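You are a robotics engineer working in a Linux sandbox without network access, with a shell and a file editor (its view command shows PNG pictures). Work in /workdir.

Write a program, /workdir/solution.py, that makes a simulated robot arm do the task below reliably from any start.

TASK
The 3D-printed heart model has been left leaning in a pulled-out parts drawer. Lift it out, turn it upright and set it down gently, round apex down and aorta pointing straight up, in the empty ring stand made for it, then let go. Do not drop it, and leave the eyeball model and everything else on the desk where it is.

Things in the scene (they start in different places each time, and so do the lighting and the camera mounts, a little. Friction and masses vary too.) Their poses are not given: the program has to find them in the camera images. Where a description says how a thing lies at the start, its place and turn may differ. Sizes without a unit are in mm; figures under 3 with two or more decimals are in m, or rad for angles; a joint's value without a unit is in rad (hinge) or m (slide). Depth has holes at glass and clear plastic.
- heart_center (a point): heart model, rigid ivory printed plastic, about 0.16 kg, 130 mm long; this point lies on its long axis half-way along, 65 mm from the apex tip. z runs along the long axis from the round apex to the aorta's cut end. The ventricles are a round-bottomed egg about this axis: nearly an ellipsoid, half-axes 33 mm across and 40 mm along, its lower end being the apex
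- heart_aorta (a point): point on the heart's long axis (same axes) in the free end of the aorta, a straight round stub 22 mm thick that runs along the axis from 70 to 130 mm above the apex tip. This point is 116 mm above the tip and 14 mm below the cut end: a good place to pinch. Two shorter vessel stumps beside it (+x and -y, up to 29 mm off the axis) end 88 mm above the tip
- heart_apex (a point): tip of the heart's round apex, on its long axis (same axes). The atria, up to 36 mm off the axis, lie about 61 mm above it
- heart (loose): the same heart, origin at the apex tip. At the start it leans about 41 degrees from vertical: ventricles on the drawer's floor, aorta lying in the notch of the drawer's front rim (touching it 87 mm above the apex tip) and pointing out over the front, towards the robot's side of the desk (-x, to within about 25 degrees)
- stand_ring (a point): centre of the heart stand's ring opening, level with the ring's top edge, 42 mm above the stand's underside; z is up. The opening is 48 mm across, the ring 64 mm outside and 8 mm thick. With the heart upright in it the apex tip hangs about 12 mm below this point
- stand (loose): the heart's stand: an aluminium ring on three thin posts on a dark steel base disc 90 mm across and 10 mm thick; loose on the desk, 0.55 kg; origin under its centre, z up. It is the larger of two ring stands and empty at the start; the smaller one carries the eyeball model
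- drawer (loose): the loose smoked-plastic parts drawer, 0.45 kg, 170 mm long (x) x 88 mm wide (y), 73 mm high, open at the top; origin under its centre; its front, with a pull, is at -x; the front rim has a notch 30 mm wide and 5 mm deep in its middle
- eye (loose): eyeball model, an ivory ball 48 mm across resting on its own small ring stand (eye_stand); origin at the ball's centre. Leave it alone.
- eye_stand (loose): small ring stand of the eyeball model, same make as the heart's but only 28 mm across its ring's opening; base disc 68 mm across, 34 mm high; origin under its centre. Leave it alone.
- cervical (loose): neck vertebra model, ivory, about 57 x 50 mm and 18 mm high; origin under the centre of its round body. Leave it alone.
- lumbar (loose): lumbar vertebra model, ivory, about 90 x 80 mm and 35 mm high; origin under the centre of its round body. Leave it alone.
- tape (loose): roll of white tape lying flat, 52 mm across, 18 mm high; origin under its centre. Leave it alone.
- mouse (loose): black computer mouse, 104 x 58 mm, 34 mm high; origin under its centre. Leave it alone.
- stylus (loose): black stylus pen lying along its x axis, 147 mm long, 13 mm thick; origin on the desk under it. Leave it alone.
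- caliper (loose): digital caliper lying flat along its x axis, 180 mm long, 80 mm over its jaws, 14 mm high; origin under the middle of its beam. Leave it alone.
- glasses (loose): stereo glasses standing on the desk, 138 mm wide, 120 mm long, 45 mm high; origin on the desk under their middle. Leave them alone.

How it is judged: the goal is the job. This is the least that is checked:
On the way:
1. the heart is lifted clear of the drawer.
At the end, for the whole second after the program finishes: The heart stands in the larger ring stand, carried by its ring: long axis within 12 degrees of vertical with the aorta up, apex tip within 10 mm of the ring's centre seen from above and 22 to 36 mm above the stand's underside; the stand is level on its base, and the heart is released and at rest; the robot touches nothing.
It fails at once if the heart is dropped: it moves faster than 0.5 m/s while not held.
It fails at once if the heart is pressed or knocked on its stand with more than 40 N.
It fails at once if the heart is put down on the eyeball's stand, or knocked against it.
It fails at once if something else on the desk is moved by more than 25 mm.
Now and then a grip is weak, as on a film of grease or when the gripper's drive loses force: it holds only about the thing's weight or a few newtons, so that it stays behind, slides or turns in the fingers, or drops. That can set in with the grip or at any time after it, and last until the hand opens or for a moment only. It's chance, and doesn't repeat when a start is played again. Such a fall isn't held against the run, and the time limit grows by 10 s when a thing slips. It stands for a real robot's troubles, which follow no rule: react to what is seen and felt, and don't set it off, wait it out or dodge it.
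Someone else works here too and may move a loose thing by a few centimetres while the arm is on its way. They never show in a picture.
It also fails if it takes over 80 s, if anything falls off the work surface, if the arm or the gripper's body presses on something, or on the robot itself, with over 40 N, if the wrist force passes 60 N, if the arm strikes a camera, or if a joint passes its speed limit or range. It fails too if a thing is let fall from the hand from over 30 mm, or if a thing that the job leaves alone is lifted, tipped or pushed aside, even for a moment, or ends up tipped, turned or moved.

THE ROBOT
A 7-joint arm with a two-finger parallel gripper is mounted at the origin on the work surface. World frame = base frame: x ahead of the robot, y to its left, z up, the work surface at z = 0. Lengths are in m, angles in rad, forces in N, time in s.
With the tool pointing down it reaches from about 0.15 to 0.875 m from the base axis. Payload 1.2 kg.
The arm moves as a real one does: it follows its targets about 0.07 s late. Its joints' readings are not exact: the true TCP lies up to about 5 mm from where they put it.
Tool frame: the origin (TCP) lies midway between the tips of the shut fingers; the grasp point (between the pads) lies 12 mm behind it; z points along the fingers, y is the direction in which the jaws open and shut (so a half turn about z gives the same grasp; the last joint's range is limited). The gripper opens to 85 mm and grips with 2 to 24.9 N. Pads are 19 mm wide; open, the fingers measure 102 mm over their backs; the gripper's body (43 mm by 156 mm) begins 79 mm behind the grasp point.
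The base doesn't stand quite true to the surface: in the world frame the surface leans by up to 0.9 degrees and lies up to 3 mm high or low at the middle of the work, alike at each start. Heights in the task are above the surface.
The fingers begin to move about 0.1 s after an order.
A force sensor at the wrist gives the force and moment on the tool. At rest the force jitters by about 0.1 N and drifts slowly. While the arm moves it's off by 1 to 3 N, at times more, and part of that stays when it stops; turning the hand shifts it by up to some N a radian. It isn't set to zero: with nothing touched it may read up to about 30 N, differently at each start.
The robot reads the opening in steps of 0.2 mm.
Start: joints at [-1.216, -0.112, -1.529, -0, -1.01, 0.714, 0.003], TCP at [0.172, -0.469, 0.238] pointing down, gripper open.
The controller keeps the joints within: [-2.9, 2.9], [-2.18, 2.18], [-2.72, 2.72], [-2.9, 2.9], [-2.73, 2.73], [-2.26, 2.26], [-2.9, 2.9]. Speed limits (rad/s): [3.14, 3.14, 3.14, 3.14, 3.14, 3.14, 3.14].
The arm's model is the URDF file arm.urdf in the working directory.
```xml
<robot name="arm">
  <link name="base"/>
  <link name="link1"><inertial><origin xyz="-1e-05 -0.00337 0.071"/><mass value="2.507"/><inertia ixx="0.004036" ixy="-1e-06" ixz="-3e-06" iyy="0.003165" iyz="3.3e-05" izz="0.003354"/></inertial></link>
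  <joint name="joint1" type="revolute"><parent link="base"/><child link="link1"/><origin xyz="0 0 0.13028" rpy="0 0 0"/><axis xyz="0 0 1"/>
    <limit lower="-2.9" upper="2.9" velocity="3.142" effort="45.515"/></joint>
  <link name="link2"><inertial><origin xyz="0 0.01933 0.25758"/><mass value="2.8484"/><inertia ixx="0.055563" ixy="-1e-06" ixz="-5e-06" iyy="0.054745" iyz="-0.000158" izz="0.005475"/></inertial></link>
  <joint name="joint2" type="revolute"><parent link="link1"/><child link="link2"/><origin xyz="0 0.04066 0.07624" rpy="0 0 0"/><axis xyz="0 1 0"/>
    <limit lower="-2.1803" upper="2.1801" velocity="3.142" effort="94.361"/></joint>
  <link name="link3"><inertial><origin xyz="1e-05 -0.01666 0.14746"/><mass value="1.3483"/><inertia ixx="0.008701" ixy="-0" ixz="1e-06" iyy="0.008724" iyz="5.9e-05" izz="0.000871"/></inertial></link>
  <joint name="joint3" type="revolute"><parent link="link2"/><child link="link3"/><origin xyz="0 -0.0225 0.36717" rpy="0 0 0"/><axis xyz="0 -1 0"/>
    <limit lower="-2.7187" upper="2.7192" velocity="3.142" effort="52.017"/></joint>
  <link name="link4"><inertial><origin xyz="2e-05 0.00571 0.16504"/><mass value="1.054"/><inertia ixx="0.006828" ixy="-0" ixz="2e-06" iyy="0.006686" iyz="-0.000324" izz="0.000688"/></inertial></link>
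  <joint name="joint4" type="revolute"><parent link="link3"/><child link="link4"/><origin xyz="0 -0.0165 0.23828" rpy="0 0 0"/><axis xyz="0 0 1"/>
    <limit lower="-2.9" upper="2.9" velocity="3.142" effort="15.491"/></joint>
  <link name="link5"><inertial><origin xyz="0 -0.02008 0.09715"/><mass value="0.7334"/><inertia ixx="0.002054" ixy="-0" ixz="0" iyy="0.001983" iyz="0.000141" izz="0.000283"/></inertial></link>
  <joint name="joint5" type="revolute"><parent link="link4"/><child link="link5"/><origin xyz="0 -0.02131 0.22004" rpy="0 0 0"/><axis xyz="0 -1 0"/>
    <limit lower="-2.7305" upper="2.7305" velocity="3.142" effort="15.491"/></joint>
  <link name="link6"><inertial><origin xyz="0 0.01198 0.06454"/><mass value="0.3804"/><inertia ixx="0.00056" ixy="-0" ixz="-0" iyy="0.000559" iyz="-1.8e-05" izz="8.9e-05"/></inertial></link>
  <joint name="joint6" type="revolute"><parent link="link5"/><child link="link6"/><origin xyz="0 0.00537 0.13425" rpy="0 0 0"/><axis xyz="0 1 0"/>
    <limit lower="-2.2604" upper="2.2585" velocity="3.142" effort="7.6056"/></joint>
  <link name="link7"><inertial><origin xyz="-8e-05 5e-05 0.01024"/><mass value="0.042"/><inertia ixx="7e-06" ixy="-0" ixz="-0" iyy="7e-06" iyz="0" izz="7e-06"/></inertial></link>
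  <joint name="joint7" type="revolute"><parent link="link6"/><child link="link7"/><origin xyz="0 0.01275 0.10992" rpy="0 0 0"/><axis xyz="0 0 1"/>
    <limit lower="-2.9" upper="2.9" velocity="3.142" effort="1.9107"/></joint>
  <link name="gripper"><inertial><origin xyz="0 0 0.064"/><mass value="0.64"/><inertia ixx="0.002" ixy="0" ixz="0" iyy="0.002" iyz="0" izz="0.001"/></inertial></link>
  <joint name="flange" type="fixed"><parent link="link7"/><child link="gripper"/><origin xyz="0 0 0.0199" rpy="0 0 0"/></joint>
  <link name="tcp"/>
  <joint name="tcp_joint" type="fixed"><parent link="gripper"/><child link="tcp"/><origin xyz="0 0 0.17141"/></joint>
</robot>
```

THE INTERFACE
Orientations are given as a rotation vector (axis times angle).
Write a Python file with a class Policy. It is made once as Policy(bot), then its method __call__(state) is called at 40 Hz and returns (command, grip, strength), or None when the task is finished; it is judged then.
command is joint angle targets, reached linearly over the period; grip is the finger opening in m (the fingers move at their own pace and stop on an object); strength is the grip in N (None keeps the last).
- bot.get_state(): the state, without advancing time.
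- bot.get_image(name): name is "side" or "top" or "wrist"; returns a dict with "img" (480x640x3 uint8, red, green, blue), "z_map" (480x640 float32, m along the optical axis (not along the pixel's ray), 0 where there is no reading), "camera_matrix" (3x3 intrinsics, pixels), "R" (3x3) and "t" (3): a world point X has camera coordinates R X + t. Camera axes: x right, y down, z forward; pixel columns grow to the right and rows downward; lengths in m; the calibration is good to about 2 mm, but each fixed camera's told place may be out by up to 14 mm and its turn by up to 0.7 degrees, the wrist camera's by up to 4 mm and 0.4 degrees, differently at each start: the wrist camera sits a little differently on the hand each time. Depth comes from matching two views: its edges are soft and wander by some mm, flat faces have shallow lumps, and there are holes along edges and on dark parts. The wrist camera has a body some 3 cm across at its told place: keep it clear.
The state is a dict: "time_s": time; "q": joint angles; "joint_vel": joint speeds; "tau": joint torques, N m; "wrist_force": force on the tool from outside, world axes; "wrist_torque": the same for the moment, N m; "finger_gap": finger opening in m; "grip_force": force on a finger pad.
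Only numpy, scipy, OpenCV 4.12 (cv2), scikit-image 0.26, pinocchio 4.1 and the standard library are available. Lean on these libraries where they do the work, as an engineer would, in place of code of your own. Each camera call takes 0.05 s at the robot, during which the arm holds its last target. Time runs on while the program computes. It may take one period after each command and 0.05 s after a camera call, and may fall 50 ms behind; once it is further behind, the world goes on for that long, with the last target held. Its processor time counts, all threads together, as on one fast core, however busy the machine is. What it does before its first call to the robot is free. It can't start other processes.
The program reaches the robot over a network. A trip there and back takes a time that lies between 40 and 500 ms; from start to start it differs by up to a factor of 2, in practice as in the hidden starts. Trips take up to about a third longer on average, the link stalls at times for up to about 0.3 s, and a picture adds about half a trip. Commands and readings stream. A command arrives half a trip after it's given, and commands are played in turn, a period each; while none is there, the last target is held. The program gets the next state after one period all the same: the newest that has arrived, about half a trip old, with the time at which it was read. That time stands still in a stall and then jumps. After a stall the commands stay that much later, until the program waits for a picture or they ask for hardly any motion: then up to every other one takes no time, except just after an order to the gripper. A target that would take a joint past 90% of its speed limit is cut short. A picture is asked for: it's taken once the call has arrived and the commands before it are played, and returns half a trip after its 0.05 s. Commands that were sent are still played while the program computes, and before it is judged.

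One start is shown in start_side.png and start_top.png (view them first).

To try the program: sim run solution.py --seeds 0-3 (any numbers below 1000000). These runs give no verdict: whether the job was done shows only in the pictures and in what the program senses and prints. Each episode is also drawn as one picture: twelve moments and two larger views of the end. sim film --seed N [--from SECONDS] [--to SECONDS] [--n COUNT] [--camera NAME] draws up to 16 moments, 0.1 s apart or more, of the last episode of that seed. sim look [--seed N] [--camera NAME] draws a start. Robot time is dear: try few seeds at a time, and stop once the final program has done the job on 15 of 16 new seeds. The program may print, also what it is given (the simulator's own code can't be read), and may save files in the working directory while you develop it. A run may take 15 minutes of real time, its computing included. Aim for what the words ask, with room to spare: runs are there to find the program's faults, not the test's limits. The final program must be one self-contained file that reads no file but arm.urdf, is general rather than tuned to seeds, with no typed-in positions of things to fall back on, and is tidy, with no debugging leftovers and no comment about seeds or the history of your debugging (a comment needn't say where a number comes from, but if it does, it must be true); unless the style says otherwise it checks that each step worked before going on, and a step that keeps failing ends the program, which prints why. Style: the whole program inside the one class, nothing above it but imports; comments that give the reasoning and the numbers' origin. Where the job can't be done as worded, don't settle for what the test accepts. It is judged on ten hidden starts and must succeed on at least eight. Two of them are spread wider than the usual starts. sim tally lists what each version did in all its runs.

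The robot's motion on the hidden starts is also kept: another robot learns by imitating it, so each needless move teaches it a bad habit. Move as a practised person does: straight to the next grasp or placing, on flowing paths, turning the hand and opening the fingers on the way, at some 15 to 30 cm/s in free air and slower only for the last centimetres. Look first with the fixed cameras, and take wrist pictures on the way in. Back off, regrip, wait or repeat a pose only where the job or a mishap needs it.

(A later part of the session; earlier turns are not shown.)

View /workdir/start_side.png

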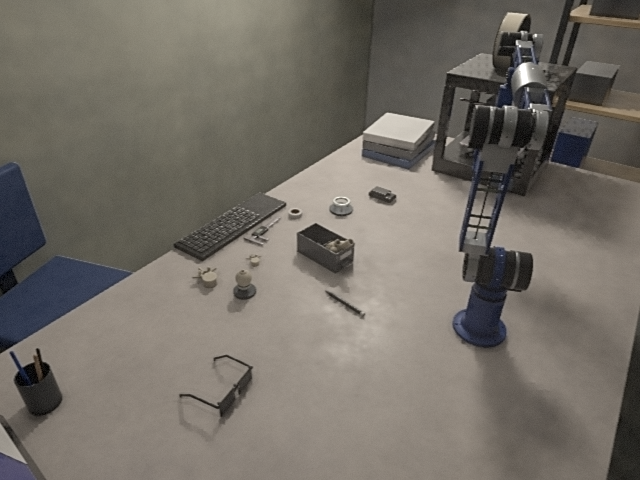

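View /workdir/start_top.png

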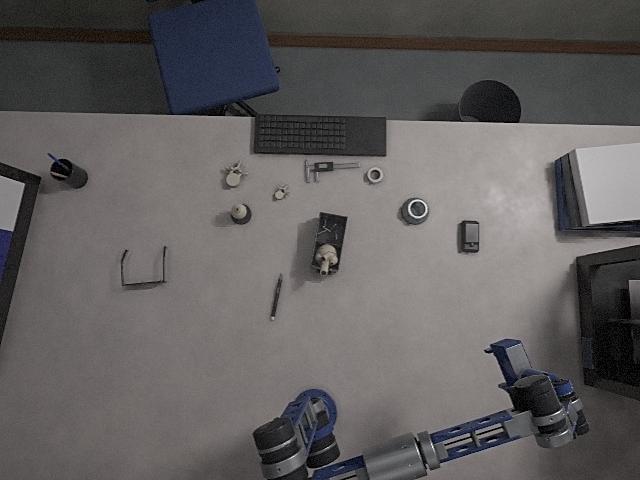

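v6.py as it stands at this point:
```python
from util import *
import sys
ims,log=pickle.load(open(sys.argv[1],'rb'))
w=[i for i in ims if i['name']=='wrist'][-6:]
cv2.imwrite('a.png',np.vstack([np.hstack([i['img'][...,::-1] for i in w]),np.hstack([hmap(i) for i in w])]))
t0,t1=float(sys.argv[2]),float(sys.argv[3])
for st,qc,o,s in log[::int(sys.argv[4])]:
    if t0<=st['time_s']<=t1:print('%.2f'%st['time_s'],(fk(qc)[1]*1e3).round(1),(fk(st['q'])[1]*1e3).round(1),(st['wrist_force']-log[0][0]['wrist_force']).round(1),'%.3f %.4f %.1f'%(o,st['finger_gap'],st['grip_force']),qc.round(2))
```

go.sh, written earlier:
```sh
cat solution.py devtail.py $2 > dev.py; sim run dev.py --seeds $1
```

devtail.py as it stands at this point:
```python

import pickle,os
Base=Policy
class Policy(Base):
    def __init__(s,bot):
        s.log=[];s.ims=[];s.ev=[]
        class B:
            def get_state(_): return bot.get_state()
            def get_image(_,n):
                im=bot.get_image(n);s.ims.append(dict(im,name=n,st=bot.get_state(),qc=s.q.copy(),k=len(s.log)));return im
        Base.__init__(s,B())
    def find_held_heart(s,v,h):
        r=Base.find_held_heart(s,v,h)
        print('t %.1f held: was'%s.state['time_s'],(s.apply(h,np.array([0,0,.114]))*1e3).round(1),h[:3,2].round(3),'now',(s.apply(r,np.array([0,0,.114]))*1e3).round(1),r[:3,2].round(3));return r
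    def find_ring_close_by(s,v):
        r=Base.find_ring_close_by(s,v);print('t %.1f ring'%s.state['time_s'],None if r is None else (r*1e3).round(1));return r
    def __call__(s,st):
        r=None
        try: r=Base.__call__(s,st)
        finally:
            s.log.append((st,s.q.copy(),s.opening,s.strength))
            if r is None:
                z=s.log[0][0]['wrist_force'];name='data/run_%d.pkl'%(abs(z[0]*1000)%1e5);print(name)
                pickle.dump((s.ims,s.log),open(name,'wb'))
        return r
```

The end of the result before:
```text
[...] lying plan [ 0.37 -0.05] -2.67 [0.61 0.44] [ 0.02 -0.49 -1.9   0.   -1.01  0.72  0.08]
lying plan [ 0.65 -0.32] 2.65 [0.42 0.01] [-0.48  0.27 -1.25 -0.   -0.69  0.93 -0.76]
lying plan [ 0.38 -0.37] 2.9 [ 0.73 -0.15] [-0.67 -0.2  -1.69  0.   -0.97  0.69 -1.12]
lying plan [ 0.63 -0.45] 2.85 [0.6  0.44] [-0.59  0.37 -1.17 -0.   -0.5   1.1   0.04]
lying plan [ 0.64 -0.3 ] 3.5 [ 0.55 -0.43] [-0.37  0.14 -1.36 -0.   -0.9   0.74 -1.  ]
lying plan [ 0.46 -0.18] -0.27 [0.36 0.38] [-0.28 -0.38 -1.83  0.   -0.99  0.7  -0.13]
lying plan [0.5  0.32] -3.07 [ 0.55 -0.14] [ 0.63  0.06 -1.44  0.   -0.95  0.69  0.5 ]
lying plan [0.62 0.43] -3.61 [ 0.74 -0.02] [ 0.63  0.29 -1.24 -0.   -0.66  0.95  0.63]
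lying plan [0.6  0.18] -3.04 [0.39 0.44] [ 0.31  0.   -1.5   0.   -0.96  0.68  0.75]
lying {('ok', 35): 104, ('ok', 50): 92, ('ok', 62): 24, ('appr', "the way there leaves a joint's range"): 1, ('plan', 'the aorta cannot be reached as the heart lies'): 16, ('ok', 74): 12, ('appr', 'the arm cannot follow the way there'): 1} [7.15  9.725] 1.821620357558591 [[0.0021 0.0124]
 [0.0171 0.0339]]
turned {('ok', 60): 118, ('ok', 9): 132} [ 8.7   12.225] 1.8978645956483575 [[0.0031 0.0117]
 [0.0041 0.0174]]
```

```bash
cd /workdir; sed -i 's/def find_held_heart(s,v,h):/def find_held_heart(s,v):/; s/r=Base.find_held_heart(s,v,h)/h=s.held;Base.find_held_heart(s,v);r=s.held/' devtail.py; sh go.sh 1,3-7
```

```text
seed 1: ran (14.07 s, 0.07 s of it while the program computed)
  peaks (forces smoothed over 0.04 s; joint_speed as a share of its limit): {'wrist_N': 6.45, 'joint_speed': 0.5}
  printed:
    t 8.7 held: was [  0.  -0. -12.] [ 0.342 -0.    -0.94 ] now [ -0.2  -0.  -11.6] [ 0.34  -0.002 -0.941]
    t 8.7 ring [610.  365.1  41.9]
    Done: the heart stands in its ring, 0.6 degrees from upright.
    data/run_1950.pkl
seed 3: ran (14.47 s, 0.07 s of it while the program computed)
  peaks (forces smoothed over 0.04 s; joint_speed as a share of its limit): {'wrist_N': 6.88, 'joint_speed': 0.37}; upsets: ['stand was moved 25 mm at 7.3 s']
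  printed:
    t 8.6 held: was [ -0.   0. -12.] [ 0.342 -0.    -0.94 ] now [  0.5   0.7 -11.9] [ 0.338  0.017 -0.941]
    t 8.6 ring [456.9 391.6  43.8]
    Done: the heart stands in its ring, 0.8 degrees from upright.
    data/run_6216.pkl
seed 4: ran (12.55 s, 0.07 s of it while the program computed)
  peaks (forces smoothed over 0.04 s; joint_speed as a share of its limit): {'wrist_N': 5.45, 'joint_speed': 0.49}
  printed:
    t 7.3 held: was [  0.   0. -12.] [ 0.342  0.    -0.94 ] now [ -0.3  -0.1 -11.3] [ 0.337 -0.007 -0.942]
    t 7.3 ring [719.2 -19.   38.4]
    Done: the heart stands in its ring, 0.2 degrees from upright.
    data/run_15501.pkl
seed 5: ran (16.14 s, 0.07 s of it while the program computed)
  peaks (forces smoothed over 0.04 s; joint_speed as a share of its limit): {'wrist_N': 6.77, 'joint_speed': 0.33}
  printed:
    t 10.5 held: was [ -0.   0. -12.] [ 0.342  0.    -0.94 ] now [ -0.4   0.  -11.3] [ 0.341  0.008 -0.94 ]
    t 10.5 ring [ 577.9 -266.4   40.6]
    Done: the heart stands in its ring, 0.9 degrees from upright.
    data/run_2997.pkl
seed 6: ran (14.82 s, 0.07 s of it while the program computed)
  peaks (forces smoothed over 0.04 s; joint_speed as a share of its limit): {'wrist_N': 6.72, 'joint_speed': 0.36}
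  printed:
    t 9.5 held: was [ -0.  -0. -12.] [ 0.342 -0.    -0.94 ] now [ -0.2  -0.  -11.6] [ 0.343  0.009 -0.939]
    t 9.5 ring [ 565.6 -308.8   43.7]
    Done: the heart stands in its ring, 0.9 degrees from upright.
    data/run_6854.pkl
seed 7: ran (14.49 s, 0.07 s of it while the program computed)
  peaks (forces smoothed over 0.04 s; joint_speed as a share of its limit): {'wrist_N': 6.57, 'joint_speed': 0.39}
  printed:
    t 8.8 held: was [  0.   0. -12.] [ 0.342  0.    -0.94 ] now [ -0.3  -0.  -12.2] [ 0.335  0.01  -0.942]
    t 8.8 ring [ 563.  -286.    42.3]
    Done: the heart stands in its ring, 0.9 degrees from upright.
    data/run_3683.pkl
seed 1 drawn, picture: /workdir/pics/film_18_1.png
seed 3 drawn, picture: /workdir/pics/film_18_3.png
seed 4 drawn, picture: /workdir/pics/film_18_4.png
seed 5 drawn, picture: /workdir/pics/film_18_5.png
seed 6 drawn, picture: /workdir/pics/film_18_6.png
seed 7 drawn, picture: /workdir/pics/film_18_7.png
6 run
```

```bash
cd /workdir; cat > inj_weak.py <<'E'
B2=Policy
class Policy(B2):
    t0=None
    def __call__(s,st):
        r=B2.__call__(s,st)
        if r is None: return r
        if s.t0 is None and s.holding() and st['grip_force']>15: s.t0=st['time_s']
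        if s.t0 is not None and 0.2<st['time_s']-s.t0<1.6: return r[0],r[1],2.0
        return r
E
cat > inj_lie.py <<'E'
B2=Policy
class Policy(B2):
    done=False
    def place(s):
        if s.done:
            yield from B2.place(s);return
        s.done=True
        tool=s.fk(s.q);H=tool@s.held;egg=s.apply(s.held,s.EGG);start=s.apply(tool,egg)
        rng=np.random.default_rng(int(abs(s.force_zero[0])*10))
        for k in range(500):
            c=np.array([rng.uniform(.36,.6),rng.uniform(-.35,.35),.035]);yaw=rng.uniform(-2.4,2.4)
            R=Rotation.from_euler('ZY',[yaw,-np.radians(92)]).as_matrix()
            # hand on the upper side: heart x points down
            R=R@pin.exp3(np.array([0,0,0.]))
            G=s.pose(R,c-R@s.EGG)@np.linalg.inv(s.held)
            pts=s.apply(s.pose(R,c-R@s.EGG),np.array([[0,0,.04],[0,0,.1],[0,0,.16],[0,0,.22]]))
            if s.whole_desk.tree.query(pts*[1,1,.3])[0].min()<.07 or s.clearance(G,s.whole_desk)<.002: continue
            try: w=s.route(G,via=[np.r_[start[:2],.17],np.r_[c[:2],.17]],pivot=egg,turn=(.15,.8))
            except s.Mishap: continue
            if s.posture(G) is not None:break
        print('lay',k,c,yaw)
        yield from s.follow(w,start_speed=.05,end_speed=.02)
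        yield from s.open_hand()
        for i in range(20):yield
        yield from s.move(s.backed_off(s.fk(s.q)))
        yield from s.move(s.shifted(s.fk(s.q),np.array([0,0,.13])))
        raise s.Mishap('injected')
    def plan_grasp(s,h):
        g=B2.plan_grasp(s,h);print('grasp: heart',h[:3,3].round(3),'lean %.0f'%s.lean(h),'slant %.0f'%np.degrees(np.arccos(-g[:3,2]@h[:3,2])),'tool lean %.0f'%np.degrees(np.arccos(-g[2,2])),g[:3,3].round(3),'room %.4f'%s.clearance(g,s.scene));return g
E
sh go.sh 8,9 inj_weak.py; sh go.sh 10,11 inj_lie.py
```

```text
seed 8: ran (16.17 s, 0.08 s of it while the program computed)
  peaks (forces smoothed over 0.04 s; joint_speed as a share of its limit): {'wrist_N': 7.78, 'joint_speed': 0.52}; upsets: ['stand was moved 16 mm at 9.0 s']
  printed:
    t 9.4 held: was [  0.  -0. -12.] [ 0.342 -0.    -0.94 ] now [ 3.8 -0.5 -4.2] [-0.168 -0.004 -0.986]
    t 9.4 ring [479.8 -13.4  42.7]
    The heart has turned in the fingers or the stand has moved; lining up again.
    t 10.7 held: was [ 3.8 -0.5 -4.2] [-0.168 -0.004 -0.986] now [ 3.9 -0.3 -4.4] [-0.176  0.001 -0.984]
    t 10.7 ring [479.3 -10.5  43.4]
    Done: the heart stands in its ring, 1.4 degrees from upright.
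    data/run_278.pkl
seed 9: ran (15.56 s, 0.09 s of it while the program computed)
  peaks (forces smoothed over 0.04 s; joint_speed as a share of its limit): {'wrist_N': 6.58, 'joint_speed': 0.53}; upsets: ['stand was moved 22 mm at 8.1 s']
  printed:
    t 8.6 held: was [ -0.   0. -12.] [ 0.342  0.    -0.94 ] now [ 2.3 -0.3 -6.7] [-0.182  0.004 -0.983]
    t 8.6 ring [ 546.8 -351.9   43.2]
    The heart has turned in the fingers or the stand has moved; lining up again.
    t 10.1 held: was [ 2.3 -0.3 -6.7] [-0.182  0.004 -0.983] now [ 2.5 -0.1 -7.1] [-0.189  0.007 -0.982]
    t 10.1 ring [ 549.  -350.    44.2]
    Done: the heart stands in its ring, 1.3 degrees from upright.
    data/run_6843.pkl
seed 8 drawn, picture: /workdir/pics/film_20_8.png
seed 9 drawn, picture: /workdir/pics/film_20_9.png
2 run
seed 10: ran (23.97 s, 0.21 s of it while the program computed)
  peaks (forces smoothed over 0.04 s; joint_speed as a share of its limit): {'wrist_N': 5.93, 'joint_speed': 0.51}
  printed:
    grasp: heart [0.579 0.039 0.008] lean 41 slant 20 tool lean 21 [0.508 0.042 0.082] room 0.0801
    grasp: heart [0.584 0.037 0.009] lean 42 slant 20 tool lean 22 [0.512 0.035 0.083] room 0.0120
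    lay 2 [ 0.39913087 -0.11342664  0.035     ] 0.8530695234265759
    Mishap at 11.8 s: injected.
    grasp: heart [ 0.416 -0.092  0.043] lean 104 slant 50 tool lean 54 [ 0.347 -0.172  0.011] room 0.0046
    grasp: heart [ 0.417 -0.093  0.041] lean 104 slant 50 tool lean 54 [ 0.347 -0.172  0.01 ] room 0.0046
    t 18.6 held: was [ 0. -0. -6.] [ 0.766 -0.    -0.643] now [ 0.8  0.1 -3.6] [ 0.655 -0.009 -0.755]
    t 18.6 ring [ 554.8 -316.9   42.1]
    Done: the heart stands in its ring, 2.2 degrees from upright.
    data/run_4435.pkl
seed 11: ran (24.58 s, 0.22 s of it while the program computed)
  peaks (forces smoothed over 0.04 s; joint_speed as a share of its limit): {'wrist_N': 6.97, 'joint_speed': 0.5}
  printed:
    grasp: heart [0.462 0.213 0.009] lean 44 slant 20 tool lean 24 [0.397 0.247 0.081] room 0.0785
    grasp: heart [0.481 0.214 0.008] lean 41 slant 20 tool lean 21 [0.417 0.244 0.082] room 0.0111
    lay 12 [ 0.55524129 -0.16531131  0.035     ] -1.7171059146618366
    Mishap at 12.5 s: injected.
    grasp: heart [ 0.553 -0.193  0.041] lean 104 slant 50 tool lean 54 [ 0.567 -0.089  0.009] room 0.0045
    grasp: heart [ 0.553 -0.193  0.04 ] lean 104 slant 50 tool lean 54 [ 0.567 -0.088  0.008] room 0.0044
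    t 19.2 held: was [-0.  0. -6.] [ 0.766 -0.    -0.643] now [-1.4 -0.3 -5.1] [ 0.765 -0.002 -0.644]
    t 19.2 ring [429.8  80.9  42.1]
    Done: the heart stands in its ring, 0.4 degrees from upright.
    data/run_10284.pkl
seed 10 drawn, picture: /workdir/pics/film_22_10.png
seed 11 drawn, picture: /workdir/pics/film_22_11.png
2 run
```

View /workdir/pics/film_22_10.png

```bash
cd /workdir; python v6.py data/run_278.pkl 5.5 13.5 4 | cut -c1-100
```

View /workdir/a.png

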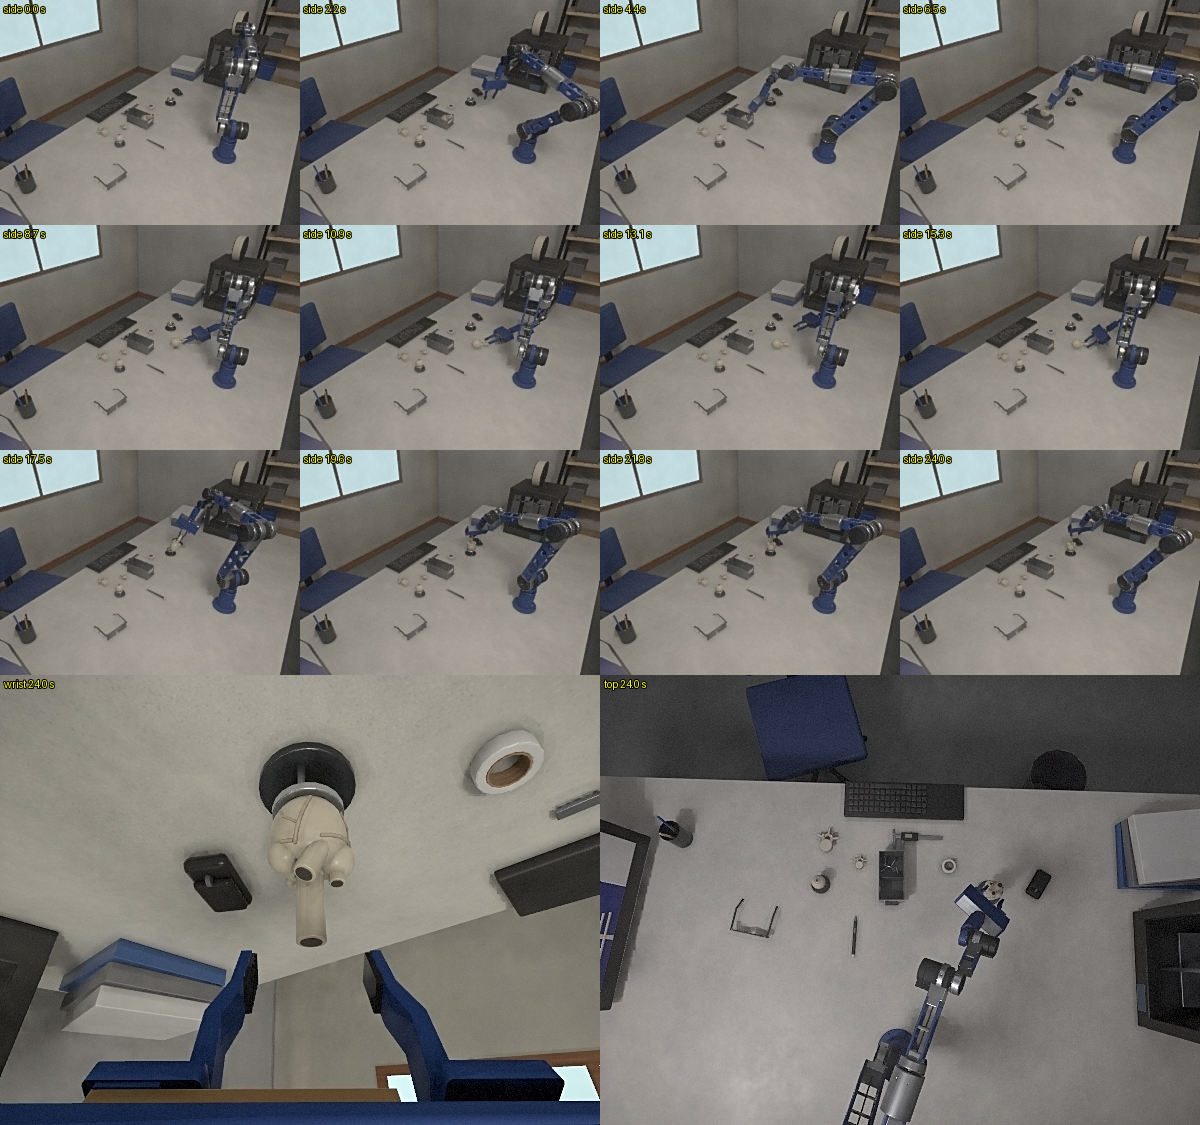

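```text
5.53 [416.8 317.1  85.1] [412.1 317.3  97.7] [ 0.6 -0.7 -0.8] 0.056 0.0561 0.0 [ 0.89 -0.21 -2.01 -0
5.62 [416.9 317.1  85. ] [414.8 316.8  92. ] [0.8 0.3 0.3] 0.000 0.0561 0.0 [ 0.89 -0.21 -2.01 -0.35
5.73 [416.9 317.1  85. ] [416.7 316.2  87.6] [-0.   0.4 -0.6] 0.000 0.0561 0.0 [ 0.89 -0.21 -2.01 -0
5.83 [416.9 317.1  85. ] [417.7 315.7  85.7] [1.  0.5 0.1] 0.000 0.0561 0.0 [ 0.89 -0.21 -2.01 -0.35
5.92 [416.9 317.1  85. ] [418.1 315.5  85.2] [0.7 0.1 0. ] 0.000 0.0561 0.0 [ 0.89 -0.21 -2.01 -0.35
6.03 [416.9 317.1  85. ] [418.1 315.8  85.2] [ 0.4 -0.5  0.1] 0.000 0.0561 0.0 [ 0.89 -0.21 -2.01 -0
6.12 [416.9 317.1  85. ] [417.8 316.1  85.2] [ 0.8 -0.2  0.2] 0.000 0.0489 0.0 [ 0.89 -0.21 -2.01 -0
6.22 [416.9 317.1  85. ] [417.3 316.8  85.2] [ 0.7 -0.1  0.2] 0.000 0.0356 0.0 [ 0.89 -0.21 -2.01 -0
6.33 [416.9 317.1  85. ] [416.7 317.6  85.2] [0.8 1.1 0.2] 0.000 0.0227 0.0 [ 0.89 -0.21 -2.01 -0.35
6.43 [416.9 317.1  85.2] [416.6 317.8  85.2] [0.8 0.4 0.4] 0.000 0.0215 24.0 [ 0.89 -0.21 -2.01 -0.3
6.53 [416.9 317.1  86.5] [416.6 317.8  85.2] [ 1.1  0.3 -0.1] 0.000 0.0215 24.0 [ 0.89 -0.22 -2.   -
6.62 [416.9 317.1  89.8] [416.6 317.8  85.2] [1.2 0.4 0.2] 0.000 0.0217 6.4 [ 0.89 -0.22 -2.   -0.35
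6.72 [416.9 317.1  95.2] [416.6 317.8  85.2] [0.8 0.3 0.2] 0.000 0.0219 6.2 [ 0.89 -0.22 -1.99 -0.35
6.82 [416.9 317.1 102.6] [416.6 317.8  85.2] [1.  0.1 0.1] 0.000 0.0219 6.2 [ 0.89 -0.23 -1.98 -0.35
6.92 [416.9 317.1 113.5] [416.5 317.6  85.2] [1.3 0.8 0.5] 0.000 0.0219 2.0 [ 0.9  -0.24 -1.97 -0.34
7.03 [416.9 317.1 129.4] [415.9 316.3  86.1] [ 2.   1.5 -1.3] 0.000 0.0219 2.0 [ 0.9  -0.25 -1.94 -0
7.12 [417.1 316.9 150.3] [415.  314.1  91.6] [ 0.3  0.5 -0.5] 0.000 0.0220 2.0 [ 0.89 -0.26 -1.91 -0
7.22 [417.8 312.  172.3] [416.  314.  100.3] [ 1.2  0.3 -2.7] 0.000 0.0219 2.0 [ 0.87 -0.27 -1.86 -0
7.33 [419.  298.  189.2] [416.  314.6 112.6] [ 3.1 -0.3 -4.4] 0.000 0.0219 2.0 [ 0.83 -0.28 -1.84 -0
7.43 [420.9 276.2 197.3] [416.2 315.5 131.8] [-0.8  0.2 -2.9] 0.000 0.0219 2.0 [ 0.77 -0.31 -1.83 -0
7.52 [423.6 250.3 199.7] [415.9 316.6 150.2] [1.9 0.4 0.4] 0.000 0.0219 2.0 [ 0.68 -0.32 -1.82 -0.18
7.62 [427.  222.8 202.1] [415.4 315.4 174.7] [ 1.8  1.6 -3. ] 0.000 0.0220 2.0 [ 0.58 -0.32 -1.8  -0
7.72 [431.  194.8 204.4] [416.4 299.9 191.2] [-0.6  1.6 -1.6] 0.000 0.0219 2.0 [ 0.47 -0.3  -1.77 -0
7.83 [435.3 166.6 206.6] [418.5 277.7 198.8] [0.1 2.5 0.8] 0.000 0.0219 2.0 [ 0.36 -0.26 -1.73  0.01
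7.92 [439.8 138.1 208.5] [421.1 250.8 200.8] [ 0.7 -1.7 -2.4] 0.000 0.0219 2.0 [ 0.25 -0.22 -1.69  0
8.02 [444.2 109.3 210.1] [424.2 225.1 203.3] [-0.2  1.9 -0.6] 0.000 0.0219 2.0 [ 0.15 -0.17 -1.64  0
8.12 [448.4  80.3 211.2] [429.5 195.  207.1] [-1.7  1.3 -1. ] 0.000 0.0219 2.0 [ 0.06 -0.11 -1.59  0
8.22 [452.1  51.3 212. ] [434.4 166.6 209.5] [-1.7 -1.7 -0.8] 0.000 0.0219 2.0 [-0.03 -0.06 -1.54  0
8.32 [455.   23.2 212.2] [441.2 138.2 211.4] [ 2.4  0.9 -1.4] 0.000 0.0214 24.0 [-0.1  -0.01 -1.49  
8.43 [456.9  -0.6 209. ] [446.1 108.4 212.7] [ 0.2  2.  -2.6] 0.000 0.0214 24.0 [-0.15  0.03 -1.46  
8.53 [458.  -16.3 199. ] [451.2  77.4 213.3] [-1.4  1.4 -2.2] 0.000 0.0214 24.0 [-0.18  0.05 -1.46  
8.62 [458.4 -18.  184.3] [455.2  46.7 213.7] [-0.5  1.5  1.1] 0.000 0.0214 24.0 [-0.19  0.07 -1.48  
8.72 [458.5 -18.1 175.1] [458.3  19.8 213.3] [ 2.4  0.1 -2.4] 0.000 0.0214 24.0 [-0.19  0.07 -1.49  
8.82 [458.5 -18.1 172.3] [460.5  -5.8 209.4] [ 0.4 -0.3 -2.5] 0.000 0.0214 24.0 [-0.19  0.07 -1.5   
9.43 [458.6 -18.1 172.2] [459.4 -18.  172.9] [ 0.1  0.5 -2.1] 0.000 0.0214 24.0 [-0.19  0.07 -1.5   
9.53 [460.1 -18.6 172.2] [459.2 -17.9 172.6] [-0.4  0.8 -1.8] 0.000 0.0214 24.0 [-0.19  0.07 -1.5   
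9.62 [464.3 -19.2 173.2] [459.1 -17.8 172.4] [ 0.3  0.3 -1.8] 0.000 0.0214 24.0 [-0.17  0.05 -1.51  
9.72 [467.7 -17.  177.1] [458.9 -17.9 172.3] [ 0.1  0.3 -1.6] 0.000 0.0214 24.0 [-0.11 -0.06 -1.6   
9.83 [469.  -12.6 180.4] [458.8 -18.  172. ] [ 0.7  0.5 -1.5] 0.000 0.0214 24.0 [-0.   -0.22 -1.75 -
9.92 [472.3 -10.8 180.9] [459.1 -18.5 171.1] [ 0.1  1.3 -2.3] 0.000 0.0214 24.0 [ 0.07 -0.3  -1.83 -
10.03 [475.8 -11.4 180.7] [466.4 -21.2 170.2] [ 1.3  0.3 -1.5] 0.000 0.0214 24.0 [ 0.08 -0.31 -1.84 
10.12 [476.7 -11.7 180.6] [470.2 -20.  173.5] [ 2.2  0.5 -0.9] 0.000 0.0214 24.0 [ 0.08 -0.3  -1.83 
10.71 [476.7 -11.7 180.5] [475.6 -11.3 180.1] [ 0.3  0.1 -1.4] 0.000 0.0214 24.0 [ 0.08 -0.3  -1.83 
10.80 [477.4 -11.9 178.9] [475.8 -11.9 180.2] [ 0.6  0.4 -1.4] 0.000 0.0214 24.0 [ 0.08 -0.3  -1.84 
10.91 [479.5 -12.3 173.8] [476.1 -12.2 180.2] [ 0.3 -0.1 -1.7] 0.000 0.0214 24.0 [ 0.08 -0.3  -1.84 
11.01 [481.9 -12.9 166. ] [476.2 -12.3 180.2] [ 0.6  0.3 -1.6] 0.000 0.0215 15.0 [ 0.08 -0.29 -1.86 
11.10 [482.8 -13.1 158.2] [476.4 -12.4 180.2] [ 0.4  0.2 -1.8] 0.000 0.0215 15.0 [ 0.08 -0.29 -1.87 
11.21 [483.1 -13.1 152.5] [478.2 -12.4 179.3] [-0.7  0.4 -1.2] 0.000 0.0215 15.0 [ 0.08 -0.29 -1.88 
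11.31 [483.1 -13.2 148.6] [480.9 -12.5 174.3] [-0.1  0.7 -0.1] 0.000 0.0215 15.0 [ 0.08 -0.29 -1.89 
11.41 [483.1 -13.2 146. ] [482.5 -12.9 165.6] [ 0.9  0.3 -1.7] 0.000 0.0215 15.0 [ 0.08 -0.29 -1.89 
11.51 [483.1 -13.2 144.2] [482.6 -13.1 157.2] [ 1.1  0.  -1.3] 0.000 0.0215 15.0 [ 0.08 -0.29 -1.9  
11.61 [483.1 -13.2 143.1] [482.8 -13.1 151.6] [ 0.8  0.4 -1.1] 0.000 0.0215 15.0 [ 0.08 -0.29 -1.9  
11.71 [483.1 -13.2 142.2] [483.  -13.1 148. ] [-0.   0.1 -1.7] 0.000 0.0215 15.0 [ 0.08 -0.29 -1.9  
11.81 [483.1 -13.2 141.6] [483.1 -13.1 145.7] [ 0.4 -0.3 -0.9] 0.000 0.0215 15.0 [ 0.08 -0.29 -1.9  
11.91 [483.1 -13.2 141. ] [483.1 -13.1 144.1] [ 0.4 -0.3 -1.6] 0.000 0.0215 15.0 [ 0.08 -0.29 -1.9  
12.01 [483.1 -13.2 140.4] [483.2 -13.1 143.1] [ 0.2 -0.  -1.6] 0.000 0.0215 15.0 [ 0.08 -0.29 -1.9  
12.11 [483.1 -13.2 139.8] [483.4 -13.3 142.4] [ 0.3  0.2 -1.2] 0.000 0.0215 15.0 [ 0.08 -0.29 -1.9  
12.21 [483.1 -13.2 139.2] [483.4 -13.8 141.9] [ 0.3  0.1 -1.2] 0.000 0.0215 15.0 [ 0.08 -0.28 -1.9  
12.31 [483.1 -13.2 138.6] [483.3 -14.7 141.2] [ 0.6  0.4 -0.8] 0.000 0.0215 15.0 [ 0.08 -0.28 -1.91 
12.41 [483.1 -13.2 138. ] [483.5 -14.9 140.7] [ 0.7 -0.9 -0.8] 0.000 0.0215 15.0 [ 0.08 -0.28 -1.91 
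12.52 [483.1 -13.2 137.4] [483.7 -15.  140.4] [ 0.3 -0.5  0.7] 0.000 0.0215 15.0 [ 0.08 -0.28 -1.91 
12.60 [483.1 -13.2 136.8] [483.8 -14.9 140.3] [ 0.1 -0.9  1.6] 0.000 0.0215 15.0 [ 0.08 -0.28 -1.91 
12.71 [483.1 -13.2 137.1] [483.9 -14.8 140.2] [-0.3 -1.   3.5] 0.000 0.0215 15.0 [ 0.08 -0.28 -1.91 
12.80 [483.1 -13.2 140.7] [484.2 -15.  140.1] [-0.3 -1.1  5.5] 0.056 0.0215 15.0 [ 0.08 -0.29 -1.9  
12.90 [483.1 -13.2 140.7] [484.4 -15.  140. ] [-0.6 -0.5  6.6] 0.056 0.0215 15.0 [ 0.08 -0.29 -1.9  
13.01 [483.1 -13.2 140.7] [484.7 -15.2 139.9] [-0.9 -0.9  7.6] 0.056 0.0215 15.0 [ 0.08 -0.29 -1.9  
13.11 [483.1 -13.2 140.7] [484.7 -15.1 139.9] [-0.3 -0.5  6.7] 0.056 0.0215 15.0 [ 0.08 -0.29 -1.9  
13.21 [483.1 -13.2 140.7] [484.2 -14.9 140. ] [-0.1 -0.6  5.4] 0.056 0.0215 15.0 [ 0.08 -0.29 -1.9  
13.31 [483.1 -13.2 140.7] [481.8 -10.6 138.5] [0.  1.5 0.5] 0.056 0.0296 0.0 [ 0.08 -0.29 -1.9  -0.1
13.41 [483.  -13.1 141.2] [481.7  -9.8 138.4] [-0.6  0.2 -0.1] 0.056 0.0420 0.0 [ 0.08 -0.29 -1.9  -
```

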